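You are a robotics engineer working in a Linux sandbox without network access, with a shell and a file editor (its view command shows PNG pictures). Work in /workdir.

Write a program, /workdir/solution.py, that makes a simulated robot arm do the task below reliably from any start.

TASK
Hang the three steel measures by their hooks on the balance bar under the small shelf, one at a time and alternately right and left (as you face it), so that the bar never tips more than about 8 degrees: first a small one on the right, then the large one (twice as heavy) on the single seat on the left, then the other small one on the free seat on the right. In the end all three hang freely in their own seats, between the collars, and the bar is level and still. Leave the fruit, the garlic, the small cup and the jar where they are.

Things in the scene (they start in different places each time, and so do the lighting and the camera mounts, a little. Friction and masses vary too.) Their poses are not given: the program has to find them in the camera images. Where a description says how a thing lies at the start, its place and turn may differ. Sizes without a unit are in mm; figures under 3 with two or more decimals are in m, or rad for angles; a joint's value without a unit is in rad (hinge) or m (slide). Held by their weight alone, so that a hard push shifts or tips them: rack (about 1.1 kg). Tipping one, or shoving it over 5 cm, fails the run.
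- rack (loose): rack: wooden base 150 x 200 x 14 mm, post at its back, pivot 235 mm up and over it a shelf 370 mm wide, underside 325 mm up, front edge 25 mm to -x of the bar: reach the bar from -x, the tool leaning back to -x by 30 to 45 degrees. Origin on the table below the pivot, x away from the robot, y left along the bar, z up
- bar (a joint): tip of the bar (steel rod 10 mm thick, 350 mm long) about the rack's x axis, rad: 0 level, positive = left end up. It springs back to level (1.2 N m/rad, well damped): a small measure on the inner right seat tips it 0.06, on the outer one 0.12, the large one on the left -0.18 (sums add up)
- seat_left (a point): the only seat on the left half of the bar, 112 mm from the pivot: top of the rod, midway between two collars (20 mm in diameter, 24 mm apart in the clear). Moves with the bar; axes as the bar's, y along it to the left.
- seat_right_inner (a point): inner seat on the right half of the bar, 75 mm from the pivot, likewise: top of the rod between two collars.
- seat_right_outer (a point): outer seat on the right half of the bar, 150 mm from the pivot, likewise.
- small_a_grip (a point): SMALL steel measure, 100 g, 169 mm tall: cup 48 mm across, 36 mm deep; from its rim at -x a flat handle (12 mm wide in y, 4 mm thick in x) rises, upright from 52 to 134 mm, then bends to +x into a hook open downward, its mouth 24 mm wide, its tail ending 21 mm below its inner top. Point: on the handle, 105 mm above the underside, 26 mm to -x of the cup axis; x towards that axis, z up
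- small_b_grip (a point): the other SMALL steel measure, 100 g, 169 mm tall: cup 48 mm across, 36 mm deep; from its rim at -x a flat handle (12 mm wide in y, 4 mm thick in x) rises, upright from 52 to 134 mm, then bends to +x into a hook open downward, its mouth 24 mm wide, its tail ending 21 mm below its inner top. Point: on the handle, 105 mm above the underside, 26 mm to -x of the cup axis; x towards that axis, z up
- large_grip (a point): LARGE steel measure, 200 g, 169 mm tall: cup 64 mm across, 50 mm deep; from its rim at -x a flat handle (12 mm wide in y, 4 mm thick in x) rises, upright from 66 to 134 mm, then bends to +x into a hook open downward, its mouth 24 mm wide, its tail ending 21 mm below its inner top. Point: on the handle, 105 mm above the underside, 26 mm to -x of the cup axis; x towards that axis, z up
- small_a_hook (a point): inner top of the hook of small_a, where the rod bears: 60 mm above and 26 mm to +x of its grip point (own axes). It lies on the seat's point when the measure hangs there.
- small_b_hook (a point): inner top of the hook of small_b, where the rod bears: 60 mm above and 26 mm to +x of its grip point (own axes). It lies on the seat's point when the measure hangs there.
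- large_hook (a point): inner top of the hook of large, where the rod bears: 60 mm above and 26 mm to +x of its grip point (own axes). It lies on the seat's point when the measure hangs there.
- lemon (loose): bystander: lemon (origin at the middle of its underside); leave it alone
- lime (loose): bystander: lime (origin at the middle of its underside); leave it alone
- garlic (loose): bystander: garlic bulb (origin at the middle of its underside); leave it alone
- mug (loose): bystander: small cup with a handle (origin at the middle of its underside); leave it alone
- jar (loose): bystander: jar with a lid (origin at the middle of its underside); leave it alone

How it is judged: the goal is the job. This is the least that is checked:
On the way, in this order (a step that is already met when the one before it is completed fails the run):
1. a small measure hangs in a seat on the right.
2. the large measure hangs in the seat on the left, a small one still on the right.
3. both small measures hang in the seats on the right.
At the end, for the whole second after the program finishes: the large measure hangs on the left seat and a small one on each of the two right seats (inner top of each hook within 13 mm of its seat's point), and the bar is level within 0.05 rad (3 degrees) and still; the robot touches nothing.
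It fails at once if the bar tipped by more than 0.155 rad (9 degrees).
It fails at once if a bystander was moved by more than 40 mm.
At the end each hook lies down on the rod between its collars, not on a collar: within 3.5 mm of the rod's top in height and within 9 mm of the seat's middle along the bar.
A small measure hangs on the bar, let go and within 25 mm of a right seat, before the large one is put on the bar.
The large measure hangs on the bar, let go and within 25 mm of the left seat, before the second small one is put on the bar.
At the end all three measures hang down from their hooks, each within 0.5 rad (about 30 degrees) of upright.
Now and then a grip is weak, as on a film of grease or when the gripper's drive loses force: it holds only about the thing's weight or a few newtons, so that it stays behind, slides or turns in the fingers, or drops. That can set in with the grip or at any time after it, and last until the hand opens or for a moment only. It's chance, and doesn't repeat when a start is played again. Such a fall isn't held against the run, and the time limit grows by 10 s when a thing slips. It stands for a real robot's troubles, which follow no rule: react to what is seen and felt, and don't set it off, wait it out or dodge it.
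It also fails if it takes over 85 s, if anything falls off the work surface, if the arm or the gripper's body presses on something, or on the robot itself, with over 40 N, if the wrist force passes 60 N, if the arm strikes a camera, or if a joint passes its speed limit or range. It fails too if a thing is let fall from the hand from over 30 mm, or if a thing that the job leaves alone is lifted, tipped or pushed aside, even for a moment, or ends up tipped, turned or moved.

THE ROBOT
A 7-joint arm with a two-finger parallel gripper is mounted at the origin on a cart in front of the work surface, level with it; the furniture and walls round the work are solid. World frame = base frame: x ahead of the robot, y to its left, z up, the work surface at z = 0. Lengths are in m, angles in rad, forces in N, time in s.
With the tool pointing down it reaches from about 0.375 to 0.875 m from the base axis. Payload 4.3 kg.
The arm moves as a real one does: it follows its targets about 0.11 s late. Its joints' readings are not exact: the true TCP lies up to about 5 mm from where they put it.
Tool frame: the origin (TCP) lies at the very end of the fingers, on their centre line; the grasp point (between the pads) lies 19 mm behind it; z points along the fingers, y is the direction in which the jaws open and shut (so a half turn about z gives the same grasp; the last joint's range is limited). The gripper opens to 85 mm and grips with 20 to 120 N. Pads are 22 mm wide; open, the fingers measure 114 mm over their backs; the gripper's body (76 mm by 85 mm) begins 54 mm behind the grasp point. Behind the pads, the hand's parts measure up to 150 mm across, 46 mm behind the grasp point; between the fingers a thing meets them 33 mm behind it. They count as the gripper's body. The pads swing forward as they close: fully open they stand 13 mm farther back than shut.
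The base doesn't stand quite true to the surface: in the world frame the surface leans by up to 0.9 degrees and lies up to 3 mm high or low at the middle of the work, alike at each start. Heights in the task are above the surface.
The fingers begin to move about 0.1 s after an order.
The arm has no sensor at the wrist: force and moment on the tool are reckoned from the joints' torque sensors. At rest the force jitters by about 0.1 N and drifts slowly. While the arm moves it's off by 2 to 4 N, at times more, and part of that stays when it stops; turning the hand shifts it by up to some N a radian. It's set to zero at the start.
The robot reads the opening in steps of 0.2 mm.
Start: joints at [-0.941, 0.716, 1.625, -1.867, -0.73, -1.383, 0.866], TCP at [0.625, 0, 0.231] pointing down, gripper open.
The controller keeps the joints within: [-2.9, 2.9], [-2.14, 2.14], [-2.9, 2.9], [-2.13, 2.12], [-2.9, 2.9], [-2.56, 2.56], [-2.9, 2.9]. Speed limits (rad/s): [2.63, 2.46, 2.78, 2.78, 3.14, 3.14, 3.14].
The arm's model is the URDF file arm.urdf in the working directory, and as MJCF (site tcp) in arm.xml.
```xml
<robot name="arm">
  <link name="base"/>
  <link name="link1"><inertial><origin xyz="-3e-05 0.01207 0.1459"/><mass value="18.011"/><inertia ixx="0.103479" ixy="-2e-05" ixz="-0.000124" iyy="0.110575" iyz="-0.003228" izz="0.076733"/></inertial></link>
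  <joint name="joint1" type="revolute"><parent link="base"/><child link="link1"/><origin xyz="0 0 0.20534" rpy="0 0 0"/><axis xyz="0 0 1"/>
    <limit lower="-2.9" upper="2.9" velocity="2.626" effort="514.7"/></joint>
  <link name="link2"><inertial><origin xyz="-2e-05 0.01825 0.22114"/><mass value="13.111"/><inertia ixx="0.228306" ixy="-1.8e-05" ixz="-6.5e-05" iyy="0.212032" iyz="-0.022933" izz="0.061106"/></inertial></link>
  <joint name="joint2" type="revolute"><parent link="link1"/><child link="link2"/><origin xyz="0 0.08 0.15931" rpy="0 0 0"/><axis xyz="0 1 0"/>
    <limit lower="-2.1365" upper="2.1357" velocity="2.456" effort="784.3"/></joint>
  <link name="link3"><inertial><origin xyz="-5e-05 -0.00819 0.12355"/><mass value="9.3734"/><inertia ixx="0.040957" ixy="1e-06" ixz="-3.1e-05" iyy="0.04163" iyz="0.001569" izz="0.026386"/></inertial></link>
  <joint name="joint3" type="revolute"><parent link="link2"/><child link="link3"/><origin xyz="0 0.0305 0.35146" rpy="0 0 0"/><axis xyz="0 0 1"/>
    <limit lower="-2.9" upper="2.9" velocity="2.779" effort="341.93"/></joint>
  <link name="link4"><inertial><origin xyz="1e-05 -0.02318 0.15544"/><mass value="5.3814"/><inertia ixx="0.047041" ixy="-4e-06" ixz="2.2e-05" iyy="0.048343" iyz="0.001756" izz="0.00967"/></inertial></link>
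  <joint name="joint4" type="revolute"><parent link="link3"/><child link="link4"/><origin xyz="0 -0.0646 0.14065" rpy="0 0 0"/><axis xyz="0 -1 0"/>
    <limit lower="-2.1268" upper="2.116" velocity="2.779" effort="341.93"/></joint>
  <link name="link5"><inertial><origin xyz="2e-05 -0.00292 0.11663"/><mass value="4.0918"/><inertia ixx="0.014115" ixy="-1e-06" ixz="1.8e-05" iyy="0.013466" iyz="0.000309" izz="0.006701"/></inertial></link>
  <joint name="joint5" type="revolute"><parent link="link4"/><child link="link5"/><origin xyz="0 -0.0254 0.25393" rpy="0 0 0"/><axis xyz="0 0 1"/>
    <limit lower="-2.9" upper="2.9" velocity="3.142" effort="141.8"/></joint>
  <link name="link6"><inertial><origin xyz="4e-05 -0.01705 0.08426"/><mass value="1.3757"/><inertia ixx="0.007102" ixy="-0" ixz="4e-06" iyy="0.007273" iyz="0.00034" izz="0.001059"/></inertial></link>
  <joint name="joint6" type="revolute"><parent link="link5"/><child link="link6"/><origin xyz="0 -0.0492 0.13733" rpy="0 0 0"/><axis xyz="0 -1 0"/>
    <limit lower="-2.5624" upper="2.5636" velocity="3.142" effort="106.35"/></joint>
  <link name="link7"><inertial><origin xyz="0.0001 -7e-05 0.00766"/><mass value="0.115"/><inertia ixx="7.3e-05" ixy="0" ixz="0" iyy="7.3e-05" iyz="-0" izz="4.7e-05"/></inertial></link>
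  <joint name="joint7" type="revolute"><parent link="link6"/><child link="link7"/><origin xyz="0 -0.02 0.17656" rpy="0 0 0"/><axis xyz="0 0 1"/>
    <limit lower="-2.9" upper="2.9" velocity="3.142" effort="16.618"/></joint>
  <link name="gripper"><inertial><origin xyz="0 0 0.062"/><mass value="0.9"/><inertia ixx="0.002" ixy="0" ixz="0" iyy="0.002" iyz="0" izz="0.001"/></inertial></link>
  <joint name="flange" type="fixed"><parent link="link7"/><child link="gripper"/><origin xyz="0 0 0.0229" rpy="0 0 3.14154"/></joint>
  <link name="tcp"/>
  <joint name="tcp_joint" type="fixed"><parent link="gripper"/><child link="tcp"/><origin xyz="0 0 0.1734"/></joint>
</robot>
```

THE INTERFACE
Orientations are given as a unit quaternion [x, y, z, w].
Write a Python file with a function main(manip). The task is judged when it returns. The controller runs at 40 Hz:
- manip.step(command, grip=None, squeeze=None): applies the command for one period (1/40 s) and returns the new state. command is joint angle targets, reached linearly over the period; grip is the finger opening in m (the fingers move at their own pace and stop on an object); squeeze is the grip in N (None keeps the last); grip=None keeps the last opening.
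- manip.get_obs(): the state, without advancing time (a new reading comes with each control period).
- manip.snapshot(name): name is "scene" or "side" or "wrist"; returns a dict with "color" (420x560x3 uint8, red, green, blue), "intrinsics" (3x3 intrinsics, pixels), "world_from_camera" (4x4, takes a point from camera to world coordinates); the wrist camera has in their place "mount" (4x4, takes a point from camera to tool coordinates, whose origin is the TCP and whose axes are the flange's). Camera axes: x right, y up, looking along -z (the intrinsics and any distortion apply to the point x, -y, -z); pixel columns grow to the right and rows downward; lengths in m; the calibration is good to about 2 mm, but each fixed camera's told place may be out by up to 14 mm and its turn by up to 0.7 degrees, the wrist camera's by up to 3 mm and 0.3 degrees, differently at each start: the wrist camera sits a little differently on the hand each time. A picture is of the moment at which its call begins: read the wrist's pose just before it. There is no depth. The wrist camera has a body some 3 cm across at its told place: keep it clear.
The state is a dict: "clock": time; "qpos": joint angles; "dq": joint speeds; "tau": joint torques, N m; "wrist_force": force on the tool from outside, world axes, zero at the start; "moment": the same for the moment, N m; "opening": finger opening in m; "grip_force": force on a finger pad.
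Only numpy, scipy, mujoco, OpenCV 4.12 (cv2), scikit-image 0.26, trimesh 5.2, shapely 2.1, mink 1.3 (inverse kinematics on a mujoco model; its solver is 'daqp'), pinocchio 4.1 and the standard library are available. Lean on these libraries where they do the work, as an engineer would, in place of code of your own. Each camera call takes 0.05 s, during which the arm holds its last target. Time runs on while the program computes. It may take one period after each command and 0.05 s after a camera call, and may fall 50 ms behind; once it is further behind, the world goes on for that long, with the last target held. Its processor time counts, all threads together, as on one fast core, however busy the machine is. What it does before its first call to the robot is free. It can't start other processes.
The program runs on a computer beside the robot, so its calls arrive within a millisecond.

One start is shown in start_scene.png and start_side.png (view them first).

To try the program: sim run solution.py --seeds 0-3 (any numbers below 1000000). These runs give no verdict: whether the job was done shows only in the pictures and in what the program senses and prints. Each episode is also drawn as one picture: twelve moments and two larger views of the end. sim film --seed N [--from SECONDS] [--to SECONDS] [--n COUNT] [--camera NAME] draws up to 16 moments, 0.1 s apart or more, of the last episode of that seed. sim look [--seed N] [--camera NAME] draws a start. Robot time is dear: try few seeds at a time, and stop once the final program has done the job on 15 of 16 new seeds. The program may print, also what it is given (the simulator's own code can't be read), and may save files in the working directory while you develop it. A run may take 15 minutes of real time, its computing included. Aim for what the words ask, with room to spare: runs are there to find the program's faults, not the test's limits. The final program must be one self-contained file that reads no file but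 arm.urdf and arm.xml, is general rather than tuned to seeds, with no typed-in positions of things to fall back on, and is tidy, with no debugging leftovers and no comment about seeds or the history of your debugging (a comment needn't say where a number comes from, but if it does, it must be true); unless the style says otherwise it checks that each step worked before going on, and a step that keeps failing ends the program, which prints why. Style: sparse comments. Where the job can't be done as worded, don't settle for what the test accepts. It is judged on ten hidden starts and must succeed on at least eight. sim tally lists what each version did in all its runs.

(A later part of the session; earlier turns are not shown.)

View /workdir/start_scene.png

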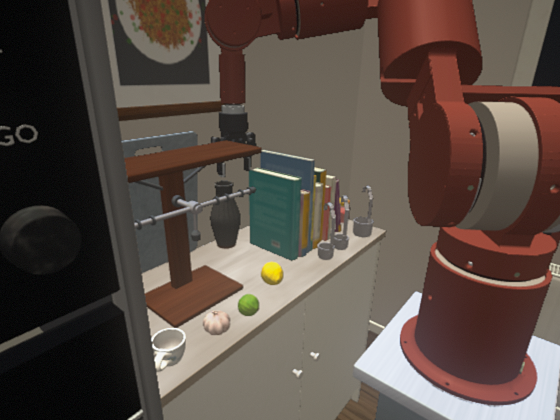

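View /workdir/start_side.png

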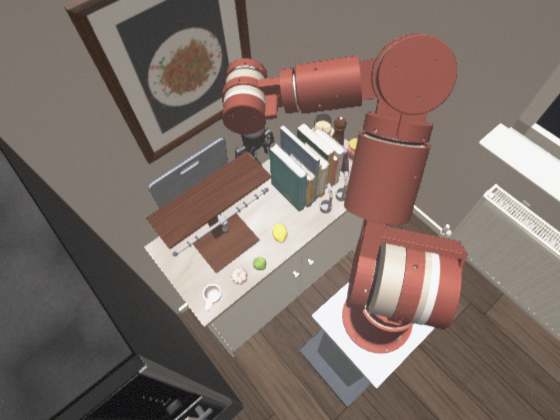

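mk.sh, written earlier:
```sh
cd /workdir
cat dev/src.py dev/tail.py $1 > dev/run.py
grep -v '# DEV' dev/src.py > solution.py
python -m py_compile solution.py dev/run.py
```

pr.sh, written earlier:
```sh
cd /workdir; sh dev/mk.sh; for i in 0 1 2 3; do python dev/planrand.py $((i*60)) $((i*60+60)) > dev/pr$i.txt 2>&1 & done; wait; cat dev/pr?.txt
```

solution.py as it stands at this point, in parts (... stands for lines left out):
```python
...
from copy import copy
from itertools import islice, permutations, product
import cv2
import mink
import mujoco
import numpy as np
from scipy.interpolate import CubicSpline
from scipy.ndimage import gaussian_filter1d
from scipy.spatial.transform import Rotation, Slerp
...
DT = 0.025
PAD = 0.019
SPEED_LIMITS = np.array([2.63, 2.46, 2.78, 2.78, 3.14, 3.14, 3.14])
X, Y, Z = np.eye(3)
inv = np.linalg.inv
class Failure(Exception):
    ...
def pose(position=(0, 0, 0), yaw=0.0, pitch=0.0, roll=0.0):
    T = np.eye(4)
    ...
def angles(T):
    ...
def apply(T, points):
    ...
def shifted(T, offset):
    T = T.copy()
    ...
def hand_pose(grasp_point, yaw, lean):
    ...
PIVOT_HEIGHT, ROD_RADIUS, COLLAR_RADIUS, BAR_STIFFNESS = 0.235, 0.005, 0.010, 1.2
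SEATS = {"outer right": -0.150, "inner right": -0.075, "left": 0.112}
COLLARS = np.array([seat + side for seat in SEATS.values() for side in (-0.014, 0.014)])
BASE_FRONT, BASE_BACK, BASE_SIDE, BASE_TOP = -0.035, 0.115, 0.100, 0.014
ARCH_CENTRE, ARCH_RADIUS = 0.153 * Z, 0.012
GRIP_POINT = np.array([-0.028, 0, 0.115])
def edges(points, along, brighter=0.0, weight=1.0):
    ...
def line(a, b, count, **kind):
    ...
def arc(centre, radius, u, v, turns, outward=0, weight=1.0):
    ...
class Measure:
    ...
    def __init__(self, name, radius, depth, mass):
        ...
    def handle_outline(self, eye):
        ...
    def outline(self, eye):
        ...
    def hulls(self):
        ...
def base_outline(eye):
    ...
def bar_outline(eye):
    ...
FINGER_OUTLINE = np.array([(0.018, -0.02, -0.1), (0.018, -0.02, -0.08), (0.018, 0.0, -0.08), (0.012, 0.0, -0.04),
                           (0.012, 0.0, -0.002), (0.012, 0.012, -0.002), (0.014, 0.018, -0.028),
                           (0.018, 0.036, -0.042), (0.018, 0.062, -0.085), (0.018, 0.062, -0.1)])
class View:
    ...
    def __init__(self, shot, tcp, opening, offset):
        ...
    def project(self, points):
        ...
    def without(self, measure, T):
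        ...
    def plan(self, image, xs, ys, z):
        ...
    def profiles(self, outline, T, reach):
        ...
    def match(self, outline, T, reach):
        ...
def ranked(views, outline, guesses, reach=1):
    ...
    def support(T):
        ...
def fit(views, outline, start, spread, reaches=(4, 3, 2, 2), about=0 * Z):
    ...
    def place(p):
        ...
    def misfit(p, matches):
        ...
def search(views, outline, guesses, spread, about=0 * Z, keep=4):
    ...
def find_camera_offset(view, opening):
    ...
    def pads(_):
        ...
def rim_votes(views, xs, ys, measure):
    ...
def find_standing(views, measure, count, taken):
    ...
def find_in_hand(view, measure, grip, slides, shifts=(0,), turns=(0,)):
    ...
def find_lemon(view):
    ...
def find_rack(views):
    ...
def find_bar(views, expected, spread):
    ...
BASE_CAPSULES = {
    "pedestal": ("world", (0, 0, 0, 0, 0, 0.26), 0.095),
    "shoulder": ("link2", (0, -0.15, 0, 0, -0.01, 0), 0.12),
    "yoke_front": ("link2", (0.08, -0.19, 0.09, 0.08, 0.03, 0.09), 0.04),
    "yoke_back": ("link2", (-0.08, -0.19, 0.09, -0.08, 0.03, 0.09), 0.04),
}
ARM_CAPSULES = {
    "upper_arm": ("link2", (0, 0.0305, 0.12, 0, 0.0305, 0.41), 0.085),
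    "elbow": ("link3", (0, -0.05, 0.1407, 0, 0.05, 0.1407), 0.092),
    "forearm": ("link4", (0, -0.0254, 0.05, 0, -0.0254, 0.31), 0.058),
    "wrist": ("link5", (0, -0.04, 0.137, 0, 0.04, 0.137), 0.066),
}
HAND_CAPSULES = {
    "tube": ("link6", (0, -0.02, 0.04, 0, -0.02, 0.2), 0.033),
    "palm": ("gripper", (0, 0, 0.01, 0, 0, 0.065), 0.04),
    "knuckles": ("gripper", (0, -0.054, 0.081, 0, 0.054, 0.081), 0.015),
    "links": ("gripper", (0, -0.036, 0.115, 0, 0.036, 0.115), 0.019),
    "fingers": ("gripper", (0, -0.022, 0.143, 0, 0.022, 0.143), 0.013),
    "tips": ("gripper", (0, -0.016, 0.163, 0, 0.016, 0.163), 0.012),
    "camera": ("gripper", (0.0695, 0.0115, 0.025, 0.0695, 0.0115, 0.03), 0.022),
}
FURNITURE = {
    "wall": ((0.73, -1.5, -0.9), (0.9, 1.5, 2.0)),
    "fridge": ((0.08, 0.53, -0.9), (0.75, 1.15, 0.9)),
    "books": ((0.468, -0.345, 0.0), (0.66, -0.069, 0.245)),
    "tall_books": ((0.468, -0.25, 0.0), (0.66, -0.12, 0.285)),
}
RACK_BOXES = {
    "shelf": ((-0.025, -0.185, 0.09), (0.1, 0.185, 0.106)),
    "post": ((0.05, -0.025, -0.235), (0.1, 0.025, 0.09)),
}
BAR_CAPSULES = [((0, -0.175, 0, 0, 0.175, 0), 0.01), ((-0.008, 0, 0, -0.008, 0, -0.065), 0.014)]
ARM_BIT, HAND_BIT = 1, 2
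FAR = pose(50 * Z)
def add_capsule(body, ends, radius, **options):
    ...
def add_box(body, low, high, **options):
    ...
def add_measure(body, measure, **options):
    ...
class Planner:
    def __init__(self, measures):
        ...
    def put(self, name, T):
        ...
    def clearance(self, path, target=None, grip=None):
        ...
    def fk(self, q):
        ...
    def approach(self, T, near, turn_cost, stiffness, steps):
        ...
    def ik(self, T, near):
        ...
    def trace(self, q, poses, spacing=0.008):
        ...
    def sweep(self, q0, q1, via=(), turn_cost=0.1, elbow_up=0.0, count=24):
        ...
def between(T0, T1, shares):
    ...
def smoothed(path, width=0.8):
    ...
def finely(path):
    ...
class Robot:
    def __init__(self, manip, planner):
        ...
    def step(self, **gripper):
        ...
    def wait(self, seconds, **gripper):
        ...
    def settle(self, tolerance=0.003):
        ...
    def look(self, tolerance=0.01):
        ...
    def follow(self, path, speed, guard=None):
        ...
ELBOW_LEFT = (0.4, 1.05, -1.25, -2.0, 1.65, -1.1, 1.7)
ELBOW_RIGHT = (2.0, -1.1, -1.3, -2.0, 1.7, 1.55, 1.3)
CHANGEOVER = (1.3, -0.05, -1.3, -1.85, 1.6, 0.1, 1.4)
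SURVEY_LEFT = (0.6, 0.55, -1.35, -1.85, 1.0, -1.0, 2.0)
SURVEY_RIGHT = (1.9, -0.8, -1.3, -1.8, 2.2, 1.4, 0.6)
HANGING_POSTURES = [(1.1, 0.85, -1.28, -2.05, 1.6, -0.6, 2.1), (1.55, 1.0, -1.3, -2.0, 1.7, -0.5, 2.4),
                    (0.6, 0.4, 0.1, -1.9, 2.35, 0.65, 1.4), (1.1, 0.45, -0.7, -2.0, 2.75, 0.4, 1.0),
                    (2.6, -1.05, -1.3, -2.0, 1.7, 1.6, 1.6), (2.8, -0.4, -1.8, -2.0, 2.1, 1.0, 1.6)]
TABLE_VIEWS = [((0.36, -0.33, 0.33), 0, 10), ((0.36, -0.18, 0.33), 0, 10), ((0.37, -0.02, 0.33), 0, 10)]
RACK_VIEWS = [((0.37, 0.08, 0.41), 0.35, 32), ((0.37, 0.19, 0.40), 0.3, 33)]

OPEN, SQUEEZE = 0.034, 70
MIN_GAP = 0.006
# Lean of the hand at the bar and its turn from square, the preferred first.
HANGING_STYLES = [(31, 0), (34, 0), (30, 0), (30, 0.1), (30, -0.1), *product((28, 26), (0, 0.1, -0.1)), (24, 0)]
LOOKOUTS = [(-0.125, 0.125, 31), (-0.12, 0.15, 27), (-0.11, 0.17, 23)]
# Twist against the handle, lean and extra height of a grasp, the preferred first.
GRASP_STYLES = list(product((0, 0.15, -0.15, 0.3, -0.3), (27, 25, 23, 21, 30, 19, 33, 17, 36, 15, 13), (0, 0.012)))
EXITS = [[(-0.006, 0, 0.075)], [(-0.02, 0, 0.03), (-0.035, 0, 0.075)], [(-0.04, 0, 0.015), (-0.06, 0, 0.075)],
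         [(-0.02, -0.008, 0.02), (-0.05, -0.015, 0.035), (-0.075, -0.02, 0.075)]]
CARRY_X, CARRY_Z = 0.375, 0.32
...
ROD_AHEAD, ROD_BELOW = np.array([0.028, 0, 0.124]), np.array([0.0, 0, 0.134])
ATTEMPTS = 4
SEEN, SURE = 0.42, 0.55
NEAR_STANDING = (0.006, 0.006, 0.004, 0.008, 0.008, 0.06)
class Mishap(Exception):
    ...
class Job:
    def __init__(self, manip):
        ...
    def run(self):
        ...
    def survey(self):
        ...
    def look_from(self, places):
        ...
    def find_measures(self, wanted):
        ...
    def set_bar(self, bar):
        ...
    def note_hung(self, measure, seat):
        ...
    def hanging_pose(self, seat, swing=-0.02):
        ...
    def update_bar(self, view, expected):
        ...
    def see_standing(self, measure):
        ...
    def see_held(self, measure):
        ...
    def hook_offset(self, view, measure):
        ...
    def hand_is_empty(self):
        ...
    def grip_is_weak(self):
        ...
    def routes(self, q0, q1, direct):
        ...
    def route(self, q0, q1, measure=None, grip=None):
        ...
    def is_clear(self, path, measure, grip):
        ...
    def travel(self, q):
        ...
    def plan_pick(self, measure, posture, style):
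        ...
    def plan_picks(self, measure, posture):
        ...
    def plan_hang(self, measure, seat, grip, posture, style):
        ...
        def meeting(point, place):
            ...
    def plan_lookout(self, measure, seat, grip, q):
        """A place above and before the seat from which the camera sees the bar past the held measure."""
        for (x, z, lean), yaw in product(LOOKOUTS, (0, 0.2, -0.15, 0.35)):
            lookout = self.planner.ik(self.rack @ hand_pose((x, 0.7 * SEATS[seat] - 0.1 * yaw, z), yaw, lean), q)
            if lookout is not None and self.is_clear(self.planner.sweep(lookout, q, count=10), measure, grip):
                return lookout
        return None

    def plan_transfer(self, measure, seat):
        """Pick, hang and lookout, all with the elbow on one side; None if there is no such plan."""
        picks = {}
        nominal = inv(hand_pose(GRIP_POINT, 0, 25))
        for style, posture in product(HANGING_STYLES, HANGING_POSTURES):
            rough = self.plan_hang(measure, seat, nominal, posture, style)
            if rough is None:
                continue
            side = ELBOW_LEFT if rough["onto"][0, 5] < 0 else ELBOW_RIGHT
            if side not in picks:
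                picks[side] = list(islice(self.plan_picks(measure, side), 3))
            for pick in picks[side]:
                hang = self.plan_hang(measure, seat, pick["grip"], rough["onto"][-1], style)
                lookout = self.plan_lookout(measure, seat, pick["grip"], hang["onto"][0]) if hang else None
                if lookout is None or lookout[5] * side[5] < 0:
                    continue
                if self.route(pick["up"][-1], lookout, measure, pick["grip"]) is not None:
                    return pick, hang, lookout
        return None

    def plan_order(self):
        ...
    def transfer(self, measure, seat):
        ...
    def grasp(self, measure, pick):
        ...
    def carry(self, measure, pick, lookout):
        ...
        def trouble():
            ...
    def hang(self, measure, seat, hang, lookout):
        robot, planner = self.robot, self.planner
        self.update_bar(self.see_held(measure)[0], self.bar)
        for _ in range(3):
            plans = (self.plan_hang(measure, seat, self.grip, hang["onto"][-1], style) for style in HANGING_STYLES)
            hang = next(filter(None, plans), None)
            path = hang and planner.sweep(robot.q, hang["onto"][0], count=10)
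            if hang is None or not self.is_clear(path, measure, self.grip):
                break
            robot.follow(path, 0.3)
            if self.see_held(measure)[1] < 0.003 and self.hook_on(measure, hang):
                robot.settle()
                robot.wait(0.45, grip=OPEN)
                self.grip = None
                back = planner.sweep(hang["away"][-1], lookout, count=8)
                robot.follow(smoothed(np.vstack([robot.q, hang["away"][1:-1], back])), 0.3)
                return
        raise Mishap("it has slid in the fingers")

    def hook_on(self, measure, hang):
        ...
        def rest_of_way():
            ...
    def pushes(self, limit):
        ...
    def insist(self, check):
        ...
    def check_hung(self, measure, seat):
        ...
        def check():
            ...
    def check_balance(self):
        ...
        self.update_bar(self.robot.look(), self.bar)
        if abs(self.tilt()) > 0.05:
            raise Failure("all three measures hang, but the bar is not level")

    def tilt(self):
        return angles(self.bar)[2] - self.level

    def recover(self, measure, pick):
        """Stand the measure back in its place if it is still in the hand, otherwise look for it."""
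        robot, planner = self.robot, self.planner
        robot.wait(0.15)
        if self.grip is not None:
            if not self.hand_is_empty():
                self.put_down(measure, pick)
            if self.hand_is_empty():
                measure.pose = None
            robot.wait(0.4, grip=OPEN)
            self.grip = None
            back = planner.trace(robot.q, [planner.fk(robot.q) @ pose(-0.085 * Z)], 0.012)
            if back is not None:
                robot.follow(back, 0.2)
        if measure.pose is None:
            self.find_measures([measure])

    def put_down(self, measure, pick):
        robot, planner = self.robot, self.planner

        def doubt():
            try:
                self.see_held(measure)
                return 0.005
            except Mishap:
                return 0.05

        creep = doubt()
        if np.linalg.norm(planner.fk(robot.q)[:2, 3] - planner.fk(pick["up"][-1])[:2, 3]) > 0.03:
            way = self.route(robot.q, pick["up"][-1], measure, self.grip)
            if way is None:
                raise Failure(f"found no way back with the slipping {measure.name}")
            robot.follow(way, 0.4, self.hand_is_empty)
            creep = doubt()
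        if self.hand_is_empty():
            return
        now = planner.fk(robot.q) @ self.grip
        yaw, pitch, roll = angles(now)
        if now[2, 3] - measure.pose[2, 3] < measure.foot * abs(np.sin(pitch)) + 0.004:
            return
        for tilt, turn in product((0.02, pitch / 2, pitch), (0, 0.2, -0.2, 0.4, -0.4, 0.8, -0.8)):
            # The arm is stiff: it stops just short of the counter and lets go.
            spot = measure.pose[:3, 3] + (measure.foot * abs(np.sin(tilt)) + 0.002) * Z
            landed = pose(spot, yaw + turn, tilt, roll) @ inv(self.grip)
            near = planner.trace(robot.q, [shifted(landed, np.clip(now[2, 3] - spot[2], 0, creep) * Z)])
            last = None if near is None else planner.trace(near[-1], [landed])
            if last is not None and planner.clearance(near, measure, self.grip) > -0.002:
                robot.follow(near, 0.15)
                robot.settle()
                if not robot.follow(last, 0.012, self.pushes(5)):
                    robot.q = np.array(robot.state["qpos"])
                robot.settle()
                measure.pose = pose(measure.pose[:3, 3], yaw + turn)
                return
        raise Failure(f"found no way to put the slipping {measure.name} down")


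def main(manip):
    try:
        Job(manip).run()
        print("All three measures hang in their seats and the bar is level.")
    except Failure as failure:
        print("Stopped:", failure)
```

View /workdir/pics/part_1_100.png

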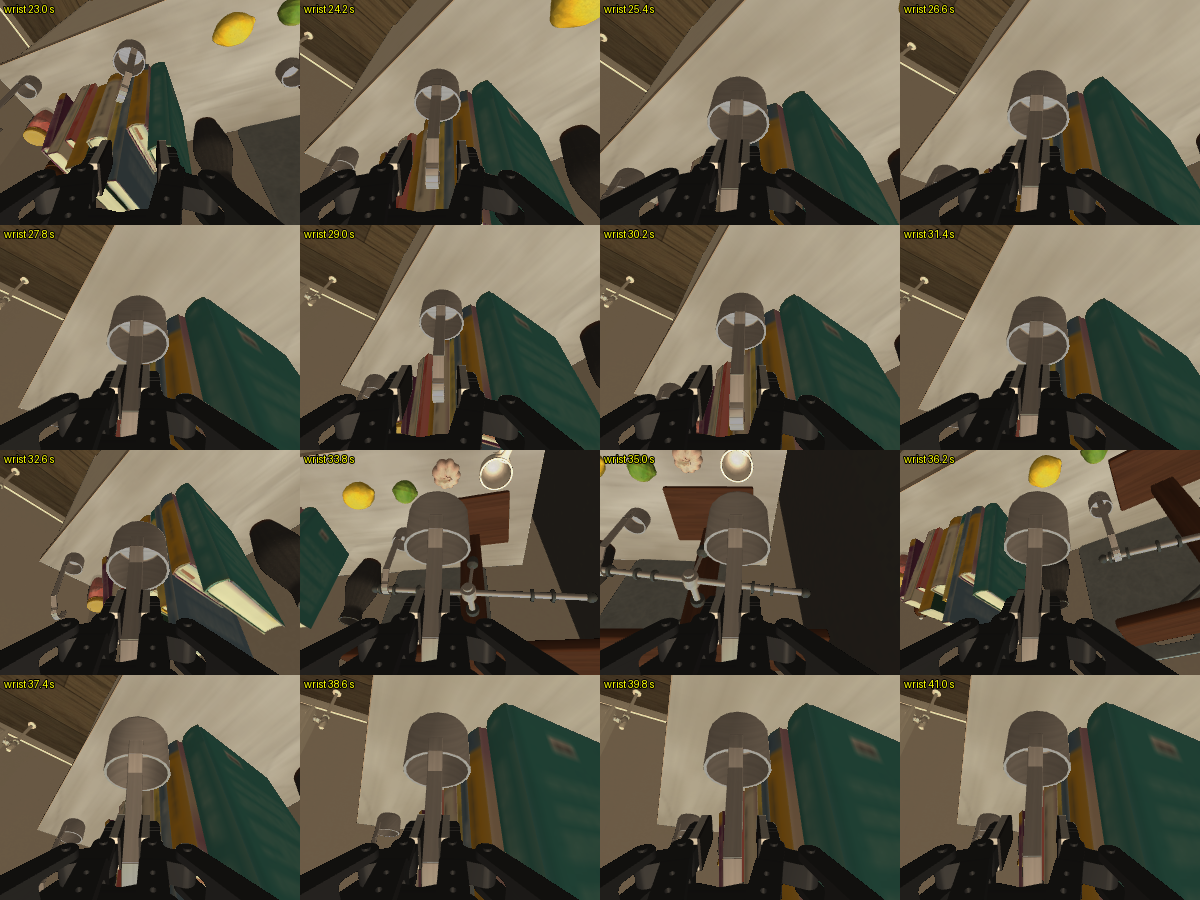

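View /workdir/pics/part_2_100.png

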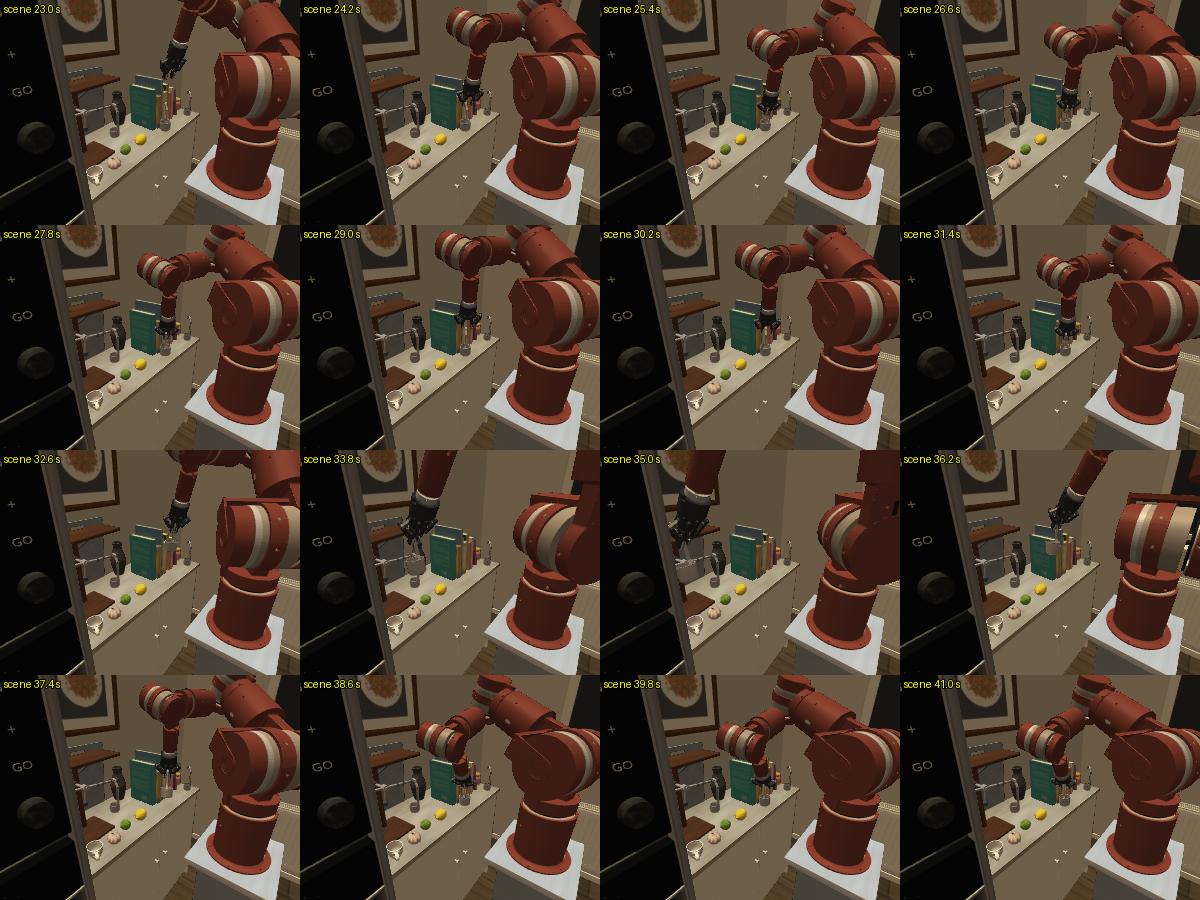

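```bash
cd /workdir && cat dev/planrand.py dev/pr.sh; nproc
```

```text
import sys;from run import *
import run
L=[]
run.log=lambda *a:L.append(a)
class Fake:
    def get_obs(self):return dict(qpos=np.array([-0.941, 0.716, 1.625, -1.867, -0.73, -1.383, 0.866]),clock=0)
    def snapshot(self,n):return dict(world_from_camera=pose(np.array([-.076,.64,.51])+rng.uniform(-.035,.035,3)))
from collections import Counter
C=Counter();tm=[]
for seed in range(int(sys.argv[1]),int(sys.argv[2])):
    rng=np.random.default_rng(seed);U=rng.uniform
    r=(U(.495,.545),U(.195,.32),U(-.2,.2))
    while 1:
        ms=[(U(.45,.53),U(-.029,-.005)) if U()<.55 else (U(.405,.43),U(-.2,-.11)),(U(.4,.425),U(-.3,-.2)),(U(.4,.43),U(-.41,-.32))]
        if min(ms[0][1]-ms[1][1],ms[1][1]-ms[2][1])>.08 and r[1]-ms[0][1]>.24:break
    ms=[(*m,U(-.97,-.12)) for m in ms];k=rng.choice([0,0,1,2,2]);ms=[ms.pop(k)]+ms
    J=Job(Fake());P=J.planner;q=None
    for v in TABLE_VIEWS+RACK_VIEWS:
        q1=P.ik(hand_pose(*v),SURVEY_LEFT)
        if q1 is None or (q is not None and J.route(q,q1) is None):print(seed,'survey',v);continue
        q=q1
    for m,(x,y,a) in zip(J.measures,ms):m.pose=pose((x,y,.005),a)
    J.set_bar(pose((r[0],r[1],.242),r[2],0,.015))
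    while 1:
        lem=(U(.4,.5),U(.02,.1),.026)
        if all(np.hypot(lem[0]-m[0],lem[1]-m[1])>.085 for m in ms) and r[1]-lem[1]>(.15 if lem[0]>r[0]-.08 else 0):break
    P.put('lemon',pose(lem));t=time.process_time();L.clear()
    try:order=J.plan_order()
    except Failure as e:
        print(seed,np.round(r,3),np.round(ms,3).tolist(),np.round(lem,3),Counter(str(l[:2]) if 'route' not in l[0] else str(l[2][1])+str(l[1]>.35) for l in L).most_common(6),round(time.process_time()-t,1));continue
    tm.append(time.process_time()-t);C[order[0][1],order[0][0].name]+=1
    for m,s in order:
            pick,hang,look=J.plan_transfer(m,s)
            C[s,hang['style']]+=1;C['pick',pick['style'][1]]+=1;C['twist',pick['style'][0]]+=1
            if J.route(q,pick['down'][0]) is None:print(seed,'transit',s,L[-1])
            for nm,p,g in(('in',P.sweep(look,hang['onto'][0],count=10),pick['grip']),('out',P.sweep(hang['away'][-1],look,count=8),None)):
                c=P.clearance(finely(p),m,g)
                if c<.003 or np.abs(np.diff(p,axis=0)).max()>.25:print(seed,nm,s,c,P.why,np.abs(np.diff(p,axis=0)).max())
            q=look;J.note_hung(m,s)
print(sorted(C.items(),key=str),np.percentile(tm,[50,90,100]))
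cd /workdir; sh dev/mk.sh; for i in 0 1 2 3; do python dev/planrand.py $((i*60)) $((i*60+60)) > dev/pr$i.txt 2>&1 & done; wait; cat dev/pr?.txt
4
```

```bash
cd /workdir && cat > dev/sliprand.py <<'E'
# Kinematic dry run of the whole Job with injected slips; vision is mocked.
import sys;from run import *
import run
from collections import Counter
L=[]
run.log=lambda *a:L.append(a)
run.print=lambda *a:L.append(a)
class Fake:
    def __init__(s):s.q=np.array([-0.941, 0.716, 1.625, -1.867, -0.73, -1.383, 0.866]);s.t=0;s.held=None;s.peak=0;s.f=70;s.ev=None;s.worst=(1,)
    def get_obs(s):return dict(qpos=s.q.copy(),dq=np.zeros(7),clock=s.t,opening=.0106 if s.held else .034,grip_force=s.f,wrist_force=np.zeros(3))
    def snapshot(s,n):return dict(world_from_camera=pose(np.array([-.076,.64,.51])+rng.uniform(-.035,.035,3)))
    def step(s,q,grip=None,squeeze=None):
        s.peak=max(s.peak,np.max(np.abs(q-s.q)/DT/SPEED_LIMITS));s.q=np.array(q);s.t+=DT;s.f=70;TRACE.clear()
        T=P.fk(q)
        if grip==0 and not s.held:
            s.held=min(J.measures,key=lambda m:np.linalg.norm(true[m][:3,3]-T[:3,3]));s.g=inv(T)@true[s.held];s.t0=s.t
        if grip and s.held:
            true[s.held]=W=T@s.g
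            if W[2,3]<.03:
                if abs(angles(W)[1])>.15:L.append(('TILTED',angles(W)[1]))
                true[s.held]=pose((W[0,3],W[1,3],.005),angles(W)[0])
            s.held=None
        if s.held and EV and s.held is order[EV[0][0]][0] and s.t-s.t0>EV[0][1]:
            _,_,sl,tu=EV.pop(0);sl=min(sl,max((T@s.g)[2,3]-.005,0));tu=tu if (T@s.g)[2,3]>.025 else 0
            s.g=s.g@pose(GRIP_POINT,pitch=tu)@pose(-sl*Z-GRIP_POINT);s.f=5;s.w=4;L.append(('SLIP',round(s.t-s.t0,2),round(sl,3),round(tu,2)))
        elif getattr(s,'w',0)>0:s.w-=1;s.f=5
        if EV is not None and round(s.t/DT)%2==0 and hasattr(s,'t0'):
            m=s.held
            if m:
                c=P.clearance([q],m,s.g)
                if c<s.worst[0] and 'bar' not in P.why[1] and c<0:s.worst=(c,P.why,round(s.t-s.t0,2))
        return s.get_obs()
class V:
    def __init__(s):s.tcp=P.fk(F.q)
    def without(s,*a):return s
def look(self,tol=0):self.wait(.25);return V()
Robot.look=look
run.find_in_hand=lambda *a,**k:(F.g.copy(),.8)
def ss(self,m):self.robot.look();m.pose=true[m]
Job.see_standing=ss
Job.update_bar=lambda self,v,e:None
def ch(self,m,seat):
    d=apply(true[m],ARCH_CENTRE)-apply(self.bar,SEATS[seat]*Y)
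    if np.linalg.norm(d[:2])>.003:raise Failure('missed '+str(d))
    self.note_hung(m,seat)
Job.check_hung=ch
C=Counter();TT=[]
for seed in range(int(sys.argv[1]),int(sys.argv[2])):
    rng=np.random.default_rng(seed);U=rng.uniform
    r=(U(.5,.56),U(.195,.32),U(-.2,.2))
    while 1:
        ms=[(U(.45,.52),U(-.029,-.005)) if U()<.4 else (U(.405,.43),U(-.2,-.11)),(U(.4,.425),U(-.3,-.2)),(U(.4,.43),U(-.41,-.32))]
        if min(ms[0][1]-ms[1][1],ms[1][1]-ms[2][1])>.08 and r[1]-ms[0][1]>.24:break
    ms=[(*m,U(-1.1,-.15)) for m in ms];k=rng.choice([0,0,1,2,2]);ms=[ms.pop(k)]+ms
    F=Fake();EV=None;J=Job(F);P=J.planner
    F.q=J.robot.q=P.ik(hand_pose(*RACK_VIEWS[1]),SURVEY_LEFT)
    for m,(x,y,a) in zip(J.measures,ms):m.pose=pose((x,y,.005),a)
    true={m:m.pose for m in J.measures}
    J.set_bar(pose((r[0],r[1],.242),r[2],0,.015))
    while 1:
        lem=(U(.4,.5),U(.02,.1),.026)
        if all(np.hypot(lem[0]-m[0],lem[1]-m[1])>.085 for m in ms) and r[1]-lem[1]>(.15 if lem[0]>r[0]-.08 else 0):break
    P.put('lemon',pose(lem));L.clear()
    EV=[(rng.integers(3),U(1.1,1.6) if U()<.4 else U(1.6,5.5),U(0,.02),U(0,.4))];ev=EV[0];t=time.process_time()
    try:
        order=J.plan_order();L.clear()
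        for m,s in order:J.transfer(m,s)
        res='ok'
    except Failure as e:res=str(e)
    msgs=[l for l in L if l[0] in('SLIP','TILTED') or 'again' in l[0] or l[0]=='why']
    C[res[:30]]+=1;C['retries',sum('again' in l[0] for l in L)]+=1;TT.append(F.t)
    if res!='ok' or F.peak>.8 or F.worst[0]<-.003 or any(l[0]=='TILTED' for l in L) or len(sys.argv)>3:print(seed,res,ev[0],msgs,'speed %.2f'%F.peak,F.worst,round(F.t),round(time.process_time()-t,1))
print(sorted(C.items(),key=str),np.percentile(TT,[50,90,100]))
E
cat > dev/sr.sh <<'E'
cd /workdir; sh dev/mk.sh; for i in 0 1 2 3; do python dev/sliprand.py $((i*$1)) $((i*$1+$1)) > dev/sr$i.txt 2>&1 & done; wait; cat dev/sr?.txt | sed 's/np.float64//g' | cut -c1-330
E
python - <<'E'
p='/workdir/dev/src.py'; s=open(p).read()
a='''            if hang is None or not self.is_clear(path, measure, self.grip):
'''
s=s.replace(a,a+'''                log("why", hang is None, planner.why)  # DEV
''')
open(p,'w').write(s)
E
time sh dev/sr.sh 25
```

```text
0 ok 0 [('SLIP', 5.45, 0.014, 0.26)] speed 0.57 ((-0.009588023760236054), (0.0193, ['lemon', 'held small measure 1']), 6.38) 37 1.8
2 ok 1 [('SLIP', 3.55, 0.014, 0.14)] speed 0.55 ((-0.009793064924388093), (0.0192, ['lemon', 'held small measure 1']), 5.73) 34 1.4
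11 found no clear way for the empty hand 2 [('SLIP', 3.3, 0.003, 0.27), ('why', False, (0.0056, ['held small measure 2', 'rack'])), ('small measure 2: it has slid in the fingers; trying again',)] speed 0.57 (1,) 37 2.3
16 found no clear way for the empty hand 2 [] speed 0.55 (1,) 11 5.2
17 found no clear way for the empty hand 0 [('SLIP', 1.6, 0.011, 0.09), ('small measure 1: the grip gave way; trying again',)] speed 0.50 (1,) 6 1.5
19 ok 1 [('SLIP', 1.8, 0.002, 0.3), ('why', False, (0.003, ['held large measure', 'rack'])), ('large measure: it has slid in the fingers; trying again',), ('TILTED', (0.15230814103985502))] speed 0.57 (1,) 49 2.2
20 found no way back with the slipping small measure 1 0 [('SLIP', 4.63, 0.004, 0.3), ('why', False, (-0.0062, ['held small measure 1', 'bar'])), ('small measure 1: it has slid in the fingers; trying again',)] speed 0.43 (1,) 8 1.1
23 ok 1 [('SLIP', 1.52, 0.005, 0.25), ('large measure: the grip gave way; trying again',)] speed 0.59 ((-0.010852453113354346), (0.0183, ['lemon', 'held small measure 1']), 6.25) 43 1.4
[('found no clear way for the emp', 3), ('found no way back with the sli', 1), ('ok', 21), (('retries', 0), 11), (('retries', 1), 14)] [37.675 44.3   48.825]
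26 ok 1 [('SLIP', 2.55, 0.018, 0.29), ('why', True, (-0.002, ['palm', 'rack'])), ('large measure: it has slid in the fingers; trying again',)] speed 0.58 ((-0.012029740441566556), (0.0181, ['lemon', 'held small measure 1']), 5.93) 49 2.1
29 ok 2 [('SLIP', 1.35, 0.005, 0), ('small measure 2: the grip gave way; trying again',)] speed 0.58 ((-0.02284975704279381), (0.0184, ['lemon', 'held small measure 1']), 6.03) 43 1.7
30 ok 0 [('SLIP', 1.27, 0.004, 0), ('small measure 1: the grip is weak; trying again',)] speed 0.58 ((-0.026343760826571867), (0.0192, ['lemon', 'held small measure 1']), 5.35) 42 2.1
31 found no way back with the slipping small measure 1 0 [('SLIP', 5.1, 0.01, 0.25), ('why', False, (-0.0041, ['held small measure 1', 'bar'])), ('small measure 1: it has slid in the fingers; trying again',)] speed 0.55 (1,) 9 0.9
33 ok 1 [('SLIP', 3.17, 0.001, 0.38), ('why', False, (-0.002, ['held large measure', 'rack'])), ('large measure: it has slid in the fingers; trying again',), ('TILTED', (0.18802247531637417))] speed 0.60 (1,) 49 2.5
39 ok 2 [('SLIP', 3.6, 0.003, 0.15)] speed 0.57 ((-0.014722268338553751), (0.0191, ['lemon', 'held small measure 1']), 6.25) 36 1.4
42 found no way back with the slipping small measure 2 2 [('SLIP', 4.57, 0.007, 0.39), ('why', False, (-0.0076, ['held small measure 2', 'bar'])), ('small measure 2: it has slid in the fingers; trying again',)] speed 0.57 (1,) 34 1.8
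43 found no way back with the slipping small measure 1 0 [('SLIP', 3.93, 0.019, 0.4), ('why', False, (-0.0062, ['held small measure 1', 'bar'])), ('small measure 1: it has slid in the fingers; trying again',)] speed 0.55 ((-0.0051287740755339515), (0.0189, ['lemon', 'held small measure 1']), 4.45) 8 1.1
44 ok 2 [('SLIP', 1.2, (0.012), 0), ('small measure 2: the grip is weak; trying again',)] speed 0.58 ((-0.01331915965659286), (0.0185, ['lemon', 'held small measure 1']), 5.8) 41 1.9
46 found no way back with the slipping small measure 1 0 [('SLIP', 4.28, 0.001, 0.29), ('why', False, (-0.0033, ['held small measure 1', 'bar'])), ('small measure 1: it has slid in the fingers; trying again',)] speed 0.55 (1,) 8 1.2
49 found no way back with the slipping small measure 2 2 [('SLIP', 5.05, 0.011, 0.25), ('why', False, (-0.0039, ['held small measure 2', 'bar'])), ('small measure 2: it has slid in the fingers; trying again',)] speed 0.57 (1,) 34 1.9
[('found no way back with the sli', 5), ('ok', 20), (('retries', 0), 6), (('retries', 1), 19)] [41.025 43.22  49.15 ]
51 found no clear way for the empty hand 2 [('SLIP', 4.47, 0.012, 0.09), ('why', True, (0.0012, ['tips', 'bar'])), ('small measure 2: it has slid in the fingers; trying again',)] speed 0.58 (1,) 38 2.3
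54 found no clear way for the empty hand 0 [('SLIP', 2.93, 0.015, 0.3), ('why', True, (-0.0023, ['tips', 'bar'])), ('small measure 1: it has slid in the fingers; trying again',), ('TILTED', (0.15008588346501361))] speed 0.46 (1,) 10 1.9
57 ok 2 [('SLIP', 2.97, 0.016, 0.38), ('why', True, (-0.0014, ['palm', 'rack'])), ('small measure 2: it has slid in the fingers; trying again',), ('TILTED', (0.1918824015839664))] speed 0.57 (1,) 45 2.3
58 found no way back with the slipping large measure 1 [('SLIP', 5.22, 0.017, 0.3), ('why', True, (-0.0012, ['palm', 'rack'])), ('large measure: it has slid in the fingers; trying again',)] speed 0.60 (1,) 22 1.3
61 the arm can't take the large measure to the left seat 1 [('SLIP', 1.57, 0.019, 0.34), ('large measure: the grip gave way; trying again',), ('TILTED', (0.34344289734183864)), ('large measure: the planned grasp is out of reach; trying again',)] speed 0.56 (1,) 19 3.0
62 found no way back with the slipping small measure 1 0 [('SLIP', 4.93, 0.006, 0.24), ('why', False, (-0.0031, ['held small measure 1', 'bar'])), ('small measure 1: it has slid in the fingers; trying again',)] speed 0.52 (1,) 8 1.1
63 found no clear way for the empty hand 1 [('SLIP', 3.25, 0.01, 0.32), ('why', False, (0.0045, ['held large measure', 'rack'])), ('large measure: it has slid in the fingers; trying again',)] speed 0.58 (1,) 26 1.5
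64 found no way back with the slipping small measure 1 0 [('SLIP', 3.83, 0.016, 0.33), ('why', True, (-0.001, ['palm', 'rack'])), ('small measure 1: it has slid in the fingers; trying again',)] speed 0.55 (1,) 8 1.2
65 ok 1 [('SLIP', 1.4, (0.012), 0), ('large measure: the grip gave way; trying again',)] speed 0.59 ((-0.014723848226696897), (0.0183, ['lemon', 'held small measure 1']), 5.6) 42 3.2
74 found no clear way for the empty hand 2 [('SLIP', 3.8, 0.02, 0.36), ('why', True, (-0.0028, ['palm', 'rack'])), ('small measure 2: it has slid in the fingers; trying again',), ('TILTED', (0.18031109032298032))] speed 0.58 (1,) 37 2.1
[("the arm can't take the large m", 1), ('found no clear way for the emp', 4), ('found no way back with the sli', 3), ('ok', 17), (('retries', 0), 6), (('retries', 1), 18), (('retries', 2), 1)] [37.8  44.49 50.15]
75 ok 2 [('SLIP', 4.25, 0.005, 0.02)] speed 0.56 ((-0.019429780201403367), (0.0192, ['lemon', 'held small measure 1']), 5.85) 34 1.5
77 ok 1 [('SLIP', 1.52, 0.005, 0.32), ('large measure: the grip gave way; trying again',), ('TILTED', (0.3201888230505152)), ('large measure: the planned grasp is out of reach; trying again',)] speed 0.59 (1,) 46 2.3
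79 found no way back with the slipping large measure 1 [('SLIP', 3.72, 0.003, 0.33), ('why', False, (-0.0054, ['held large measure', 'bar'])), ('large measure: it has slid in the fingers; trying again',)] speed 0.55 (1,) 19 1.6
87 ok 0 [('SLIP', 1.67, 0.004, 0.22), ('small measure 1: the grip gave way; trying again',), ('TILTED', (0.22011479974047643))] speed 0.63 (1,) 43 2.0
94 ok 0 [('SLIP', 1.57, 0.01, 0.21), ('small measure 1: the grip gave way; trying again',), ('TILTED', (0.20858387027963654))] speed 0.58 (1,) 42 1.8
98 ok 0 [('SLIP', 1.55, 0.001, 0.22), ('small measure 1: the grip gave way; trying again',), ('TILTED', (0.21526521877217353))] speed 0.57 (1,) 43 2.2
[('found no way back with the sli', 1), ('ok', 24), (('retries', 0), 7), (('retries', 1), 17), (('retries', 2), 1)] [41.675 43.64  45.8  ]

real	0m56.179s
user	3m15.576s
sys	0m0.400s
```

```bash
cd /workdir && python - <<'E'
p='dev/src.py'; s=open(p).read()
def rep(a,b):
    global s
    assert s.count(a)==1,(s.count(a),a)
    s=s.replace(a,b)
rep('''HANGING_STYLES = [(31, 0), (34, 0), (30, 0), (30, 0.1), (30, -0.1), *product((28, 26), (0, 0.1, -0.1)), (24, 0)]''',
'''HANGING_STYLES = [(31, 0), (34, 0), *product((30, 37, 41, 28, 26), (0, 0.1, -0.1)), (24, 0)]''')
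rep('''                if c.dist < gap: self.why''','''                if c.dist < gap and c.dist == self.data.contact.dist.min(): self.why''')
rep('''    def plan_transfer(self, measure, seat):''','''    def plan_entry(self, measure, seat, near):
        """The hang for the grip as it is now, with a path to its start; None if there is none."""
        planner = self.planner
        for hang in filter(None, (self.plan_hang(measure, seat, self.grip, near, style) for style in HANGING_STYLES)):
            start = hang["onto"][0]
            for back in (0, 0.02, 0.035):
                via = [planner.fk(start)[:3, 3] + back * (0.7 * Z - self.rack[:3, 0])]
                entry = planner.sweep(self.robot.q, start, via, count=10)
                if self.is_clear(entry, measure, self.grip):
                    return dict(hang, entry=entry)
        log("why", planner.why)  # DEV
        return None

    def plan_landing(self, measure, creep):
        """Paths to just above the measure's old place, down the last `creep`, and out; and its pose there."""
        planner, q = self.planner, self.robot.q
        now = planner.fk(q) @ self.grip
        yaw, pitch, roll = angles(now)
        # Set down a little tilted on the front edge of its foot, a measure rocks back upright.
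        options = product((0.02, 0.1, 0.17, 0.24, 0.3), (0, -0.2, 0.2, -0.4, 0.4), (0, -0.012))
        for tilt, turn, back in sorted(options, key=lambda o: 1.5 * o[0] + abs(o[1]) - 10 * o[2]):
            stand = pose(measure.pose[:3, 3] + back * X, yaw + turn)
            # The arm is stiff: it stops just short of the counter and lets go.
            tilted = stand @ pose(measure.foot * X + 0.002 * Z, 0, tilt, roll) @ pose(-measure.foot * X)
            landed = tilted @ inv(self.grip)
            if planner.ik(landed, q) is None:
                continue
            near = planner.trace(q, [shifted(landed, np.clip(now[2, 3] - tilted[2, 3], 0, creep) * Z)])
            last = None if near is None else planner.trace(near[-1], [landed])
            if last is None or not self.is_clear(np.vstack([near, last]), measure, self.grip):
                continue
            if (out := self.plan_way_out(measure, last[-1])) is not None:
                return near, last, out, stand
        raise Failure(f"found no way to put the slipping {measure.name} down")

    def plan_way_out(self, measure, q):
        """A path that takes the open hand off the handle of a standing measure."""
        T = self.planner.fk(q)
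        for up in (0, 0.5, 1):
            way = (1 - up) * -T[:3, 2] + up * Z
            path = self.planner.trace(q, [shifted(T, 0.085 * way / way[2])], 0.012)
            if path is not None and self.is_clear(path, measure, None):
                return path
        return None

    def plan_transfer(self, measure, seat):''')
a=s.index('            plans = (self.plan_hang(measure, seat, self.grip, hang["onto"][-1], style)')
b=s.index('            if self.see_held(measure)[1] < 0.003 and self.hook_on')
s=s[:a]+'''            if (hang := self.plan_entry(measure, seat, hang["onto"][-1])) is None:
                break
            robot.follow(hang["entry"], 0.3)
'''+s[b:]
rep('''                return
        raise Mishap("it has slid in the fingers")''','''                return
            robot.follow(smoothed(np.vstack([robot.q, hang["entry"][-2::-1]])), 0.2)
            self.see_held(measure)
        raise Mishap("it has slid in the fingers")''')
a=s.index('    def recover(self, measure, pick):')
b=s.index('def main(manip):')
s=s[:a]+'''    def recover(self, measure, pick):
        """Stand the measure back in its place if it is still in the hand, otherwise look for it."""
        robot = self.robot
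        robot.wait(0.15)
        if self.grip is not None:
            out = None if self.hand_is_empty() else self.put_down(measure, pick)
            if self.hand_is_empty():
                measure.pose = None
            robot.wait(0.5, grip=OPEN)
            self.grip = None
            if out is not None or (out := self.plan_way_out(measure, robot.q)) is not None:
                robot.follow(np.vstack([robot.q, out[1:]]), 0.15)
        if measure.pose is None:
            self.find_measures([measure])

    def put_down(self, measure, pick):
        """Returns the hand's way out, if it had to move to put the measure down."""
        robot, planner = self.robot, self.planner

        def doubt():
            try:
                self.see_held(measure)
                return 0.005
            except Mishap:
                return 0.05

        creep = doubt()
        if np.linalg.norm(planner.fk(robot.q)[:2, 3] - planner.fk(pick["up"][-1])[:2, 3]) > 0.03:
            way = self.route(robot.q, pick["up"][-1], measure, self.grip)
            if way is None:
                raise Failure(f"found no way back with the slipping {measure.name}")
            robot.follow(way, 0.4, self.hand_is_empty)
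            creep = doubt()
        now = planner.fk(robot.q) @ self.grip
        if self.hand_is_empty() or now[2, 3] - measure.pose[2, 3] < measure.foot * abs(now[2, 0]) + 0.004:
            return None
        near, last, out, measure.pose = self.plan_landing(measure, creep)
        robot.follow(near, 0.15)
        robot.settle()
        if not robot.follow(last, 0.012, self.pushes(5)):
            robot.q = np.array(robot.state["qpos"])
            out = None
        robot.settle()
        return out


'''+s[b:]
open(p,'w').write(s)
p='dev/sliprand.py'; s=open(p).read()
s=s.replace("if abs(angles(W)[1])>.15:","if abs(angles(W)[1])>.25:").replace("true[s.held]=pose((W[0,3],W[1,3],.005),angles(W)[0])","e=apply(W,s.held.foot*X);true[s.held]=pose((e[0],e[1],.005),angles(W)[0])@pose(-s.held.foot*X)")
s=s.replace("U(0,.4))","U(0,.35))").replace("except Failure as e:res=str(e)","except Failure as e:res=str(e);L.append(('why',P.why))")
open(p,'w').write(s)
E
time sh dev/sr.sh 40
```

```text
16 found no clear way for the empty hand 2 [('why', (-0.0028, ['knuckles', 'rack']))] speed 0.55 (1,) 11 6.2
[('found no clear way for the emp', 1), ('ok', 39), (('retries', 0), 20), (('retries', 1), 20)] [40.05 43.54 49.7 ]
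61 the arm can't take the large measure to the left seat 1 [('SLIP', 1.57, 0.019, 0.3), ('large measure: the grip gave way; trying again',), ('TILTED', (0.30050817892528525)), ('large measure: the planned grasp is out of reach; trying again',), ('why', (0.0013, ['palm', 'rack']))] speed 0.56 (1,) 20 3.9
77 ok 1 [('SLIP', 1.52, 0.005, 0.28), ('large measure: the grip gave way; trying again',), ('TILTED', (0.2801629892492543))] speed 0.59 (1,) 45 1.7
[("the arm can't take the large m", 1), ('ok', 39), (('retries', 0), 19), (('retries', 1), 20), (('retries', 2), 1)] [39.8  48.72 52.7 ]
109 ok 1 [('SLIP', 1.55, 0.014, 0.28), ('large measure: the grip gave way; trying again',), ('TILTED', (0.27849523264290954))] speed 0.58 (1,) 42 2.0
[('ok', 40), (('retries', 0), 13), (('retries', 1), 27)] [41.8125 44.965  53.275 ]
149 the arm can't bring all three measures to the bar from where they stand 0 [('why', (0.0011, ['palm', 'rack']))] speed 0.00 (1,) 0 7.4
[("the arm can't bring all three ", 1), ('ok', 39), (('retries', 0), 24), (('retries', 1), 16)] [39.7    45.2925 52.225 ]

real	1m28.567s
user	5m26.330s
sys	0m0.584s
```

```bash
cd /workdir && cat > dev/t15.py <<'E'
import sys,re
src=open('dev/sliprand.py').read().replace("    msgs=[l","    print(np.round(r,3),np.round(ms,3).tolist(),np.round(lem,3));[print(l) for l in L[-12:]];print(F.q.round(2),P.fk(F.q)[:3,3])\n    msgs=[l")
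exec(src)
if seed==16:
    m,s=order[1];pick,h,lo=J.plan_transfer(m,s);q1=pick['down'][0];print(q1.round(2),P.fk(q1)[:3,3],P.clearance([q1]),P.why)
    for p in J.routes(F.q,q1,True):
        cs=[P.clearance([q]) for q in p];i=np.argmin(cs);P.clearance(finely(p));print(len(p),i,P.fk(p[i])[:3,3],P.why,np.abs(np.diff(p,axis=0)).max())
E
python dev/t15.py 16 17 | cut -c1-250; python dev/t15.py 149 150 | cut -c1-250
```

```text
[ 0.534  0.249 -0.162] [[0.494, -0.028, -0.924], [0.422, -0.215, -0.439], [0.401, -0.338, -0.953]] [0.416 0.052 0.026]
('  no', 'lookout')
('  no', 'lookout')
('  no', 'lookout')
('  no', 'lookout')
('  no', 'lookout')
('  no', 'lookout')
('  no', 'lookout')
('  no', 'lookout')
('  no', 'lookout')
('  no', 'lookout')
('plan', 'large measure', 'left', 'pick', (0, 15, 0.012), array([ 2.63, -1.16, -1.46, -1.77,  1.78,  1.75,  2.18]), 'hang', (30, 0), array([ 0.6 ,  0.51,  0.13, -1.74,  2.37,  0.68,  1.43]))
('why', (-0.0028, ['knuckles', 'rack']))
[ 1.54  1.13 -1.8  -1.88  1.22 -1.11  2.88] [0.4034 0.1638 0.3507]
16 found no clear way for the empty hand 2 [('why', (-0.0028, ['knuckles', 'rack']))] speed 0.55 (1,) 11 6.6
[('found no clear way for the emp', 1), (('retries', 0), 1)] [11.15 11.15 11.15]
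[ 2.63 -1.05 -1.37 -1.72  1.9   1.83  2.18] [0.4664 0.0075 0.1958] 0.008294169951700632 (0.0083, ['palm', 'rack'])
29 27 [0.4482 0.0103 0.2254] (0.0055, ['knuckles', 'rack']) 0.2153281600200625
29 27 [0.45   0.011  0.2415] (-0.0028, ['knuckles', 'rack']) 0.22774176006811153
[ 0.505  0.228 -0.111] [[0.417, -0.403, -0.238], [0.514, -0.016, -0.964], [0.407, -0.236, -0.814]] [0.409 0.04  0.026]
('  picks', {0.4: 0, 2.0: 0})
('plan', 'small measure 2', 'outer right', 'pick', (0, 25, 0), array([ 0.38,  1.21, -1.3 , -2.09,  1.78, -0.9 ,  2.12]), 'hang', (31, 0), array([ 1.1 ,  0.89, -1.15, -2.08,  1.61, -0.54,  2.18]))
('plan', 'large measure', 'left', 'pick', (0, 27, 0), array([ 1.48, -1.33, -1.37, -1.78,  1.66,  1.27,  0.42]), 'hang', (31, 0), array([ 0.65,  0.46,  0.09, -1.88,  2.3 ,  0.59,  1.5 ]))
('  picks', {0.4: 0, 2.0: 0})
('  picks', {0.4: 0, 2.0: 0})
('plan', 'small measure 2', 'inner right', 'pick', (0, 25, 0), array([ 0.38,  1.21, -1.3 , -2.09,  1.78, -0.9 ,  2.12]), 'hang', (31, 0), array([ 1.31,  1.06, -1.27, -1.97,  1.49, -0.64,  2.55]))
('plan', 'large measure', 'left', 'pick', (0, 27, 0), array([ 1.48, -1.33, -1.37, -1.78,  1.66,  1.27,  0.42]), 'hang', (31, 0), array([ 0.66,  0.47,  0.08, -1.88,  2.28,  0.58,  1.52]))
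('  picks', {0.4: 0, 2.0: 0})
('why', (0.0011, ['palm', 'rack']))
[ 1.58  0.98 -1.87 -1.92  1.33 -1.19  2.32] [0.3799 0.193  0.3841]
149 the arm can't bring all three measures to the bar from where they stand 0 [('why', (0.0011, ['palm', 'rack']))] speed 0.00 (1,) 0 7.8
[("the arm can't bring all three ", 1), (('retries', 0), 1)] [0. 0. 0.]
```

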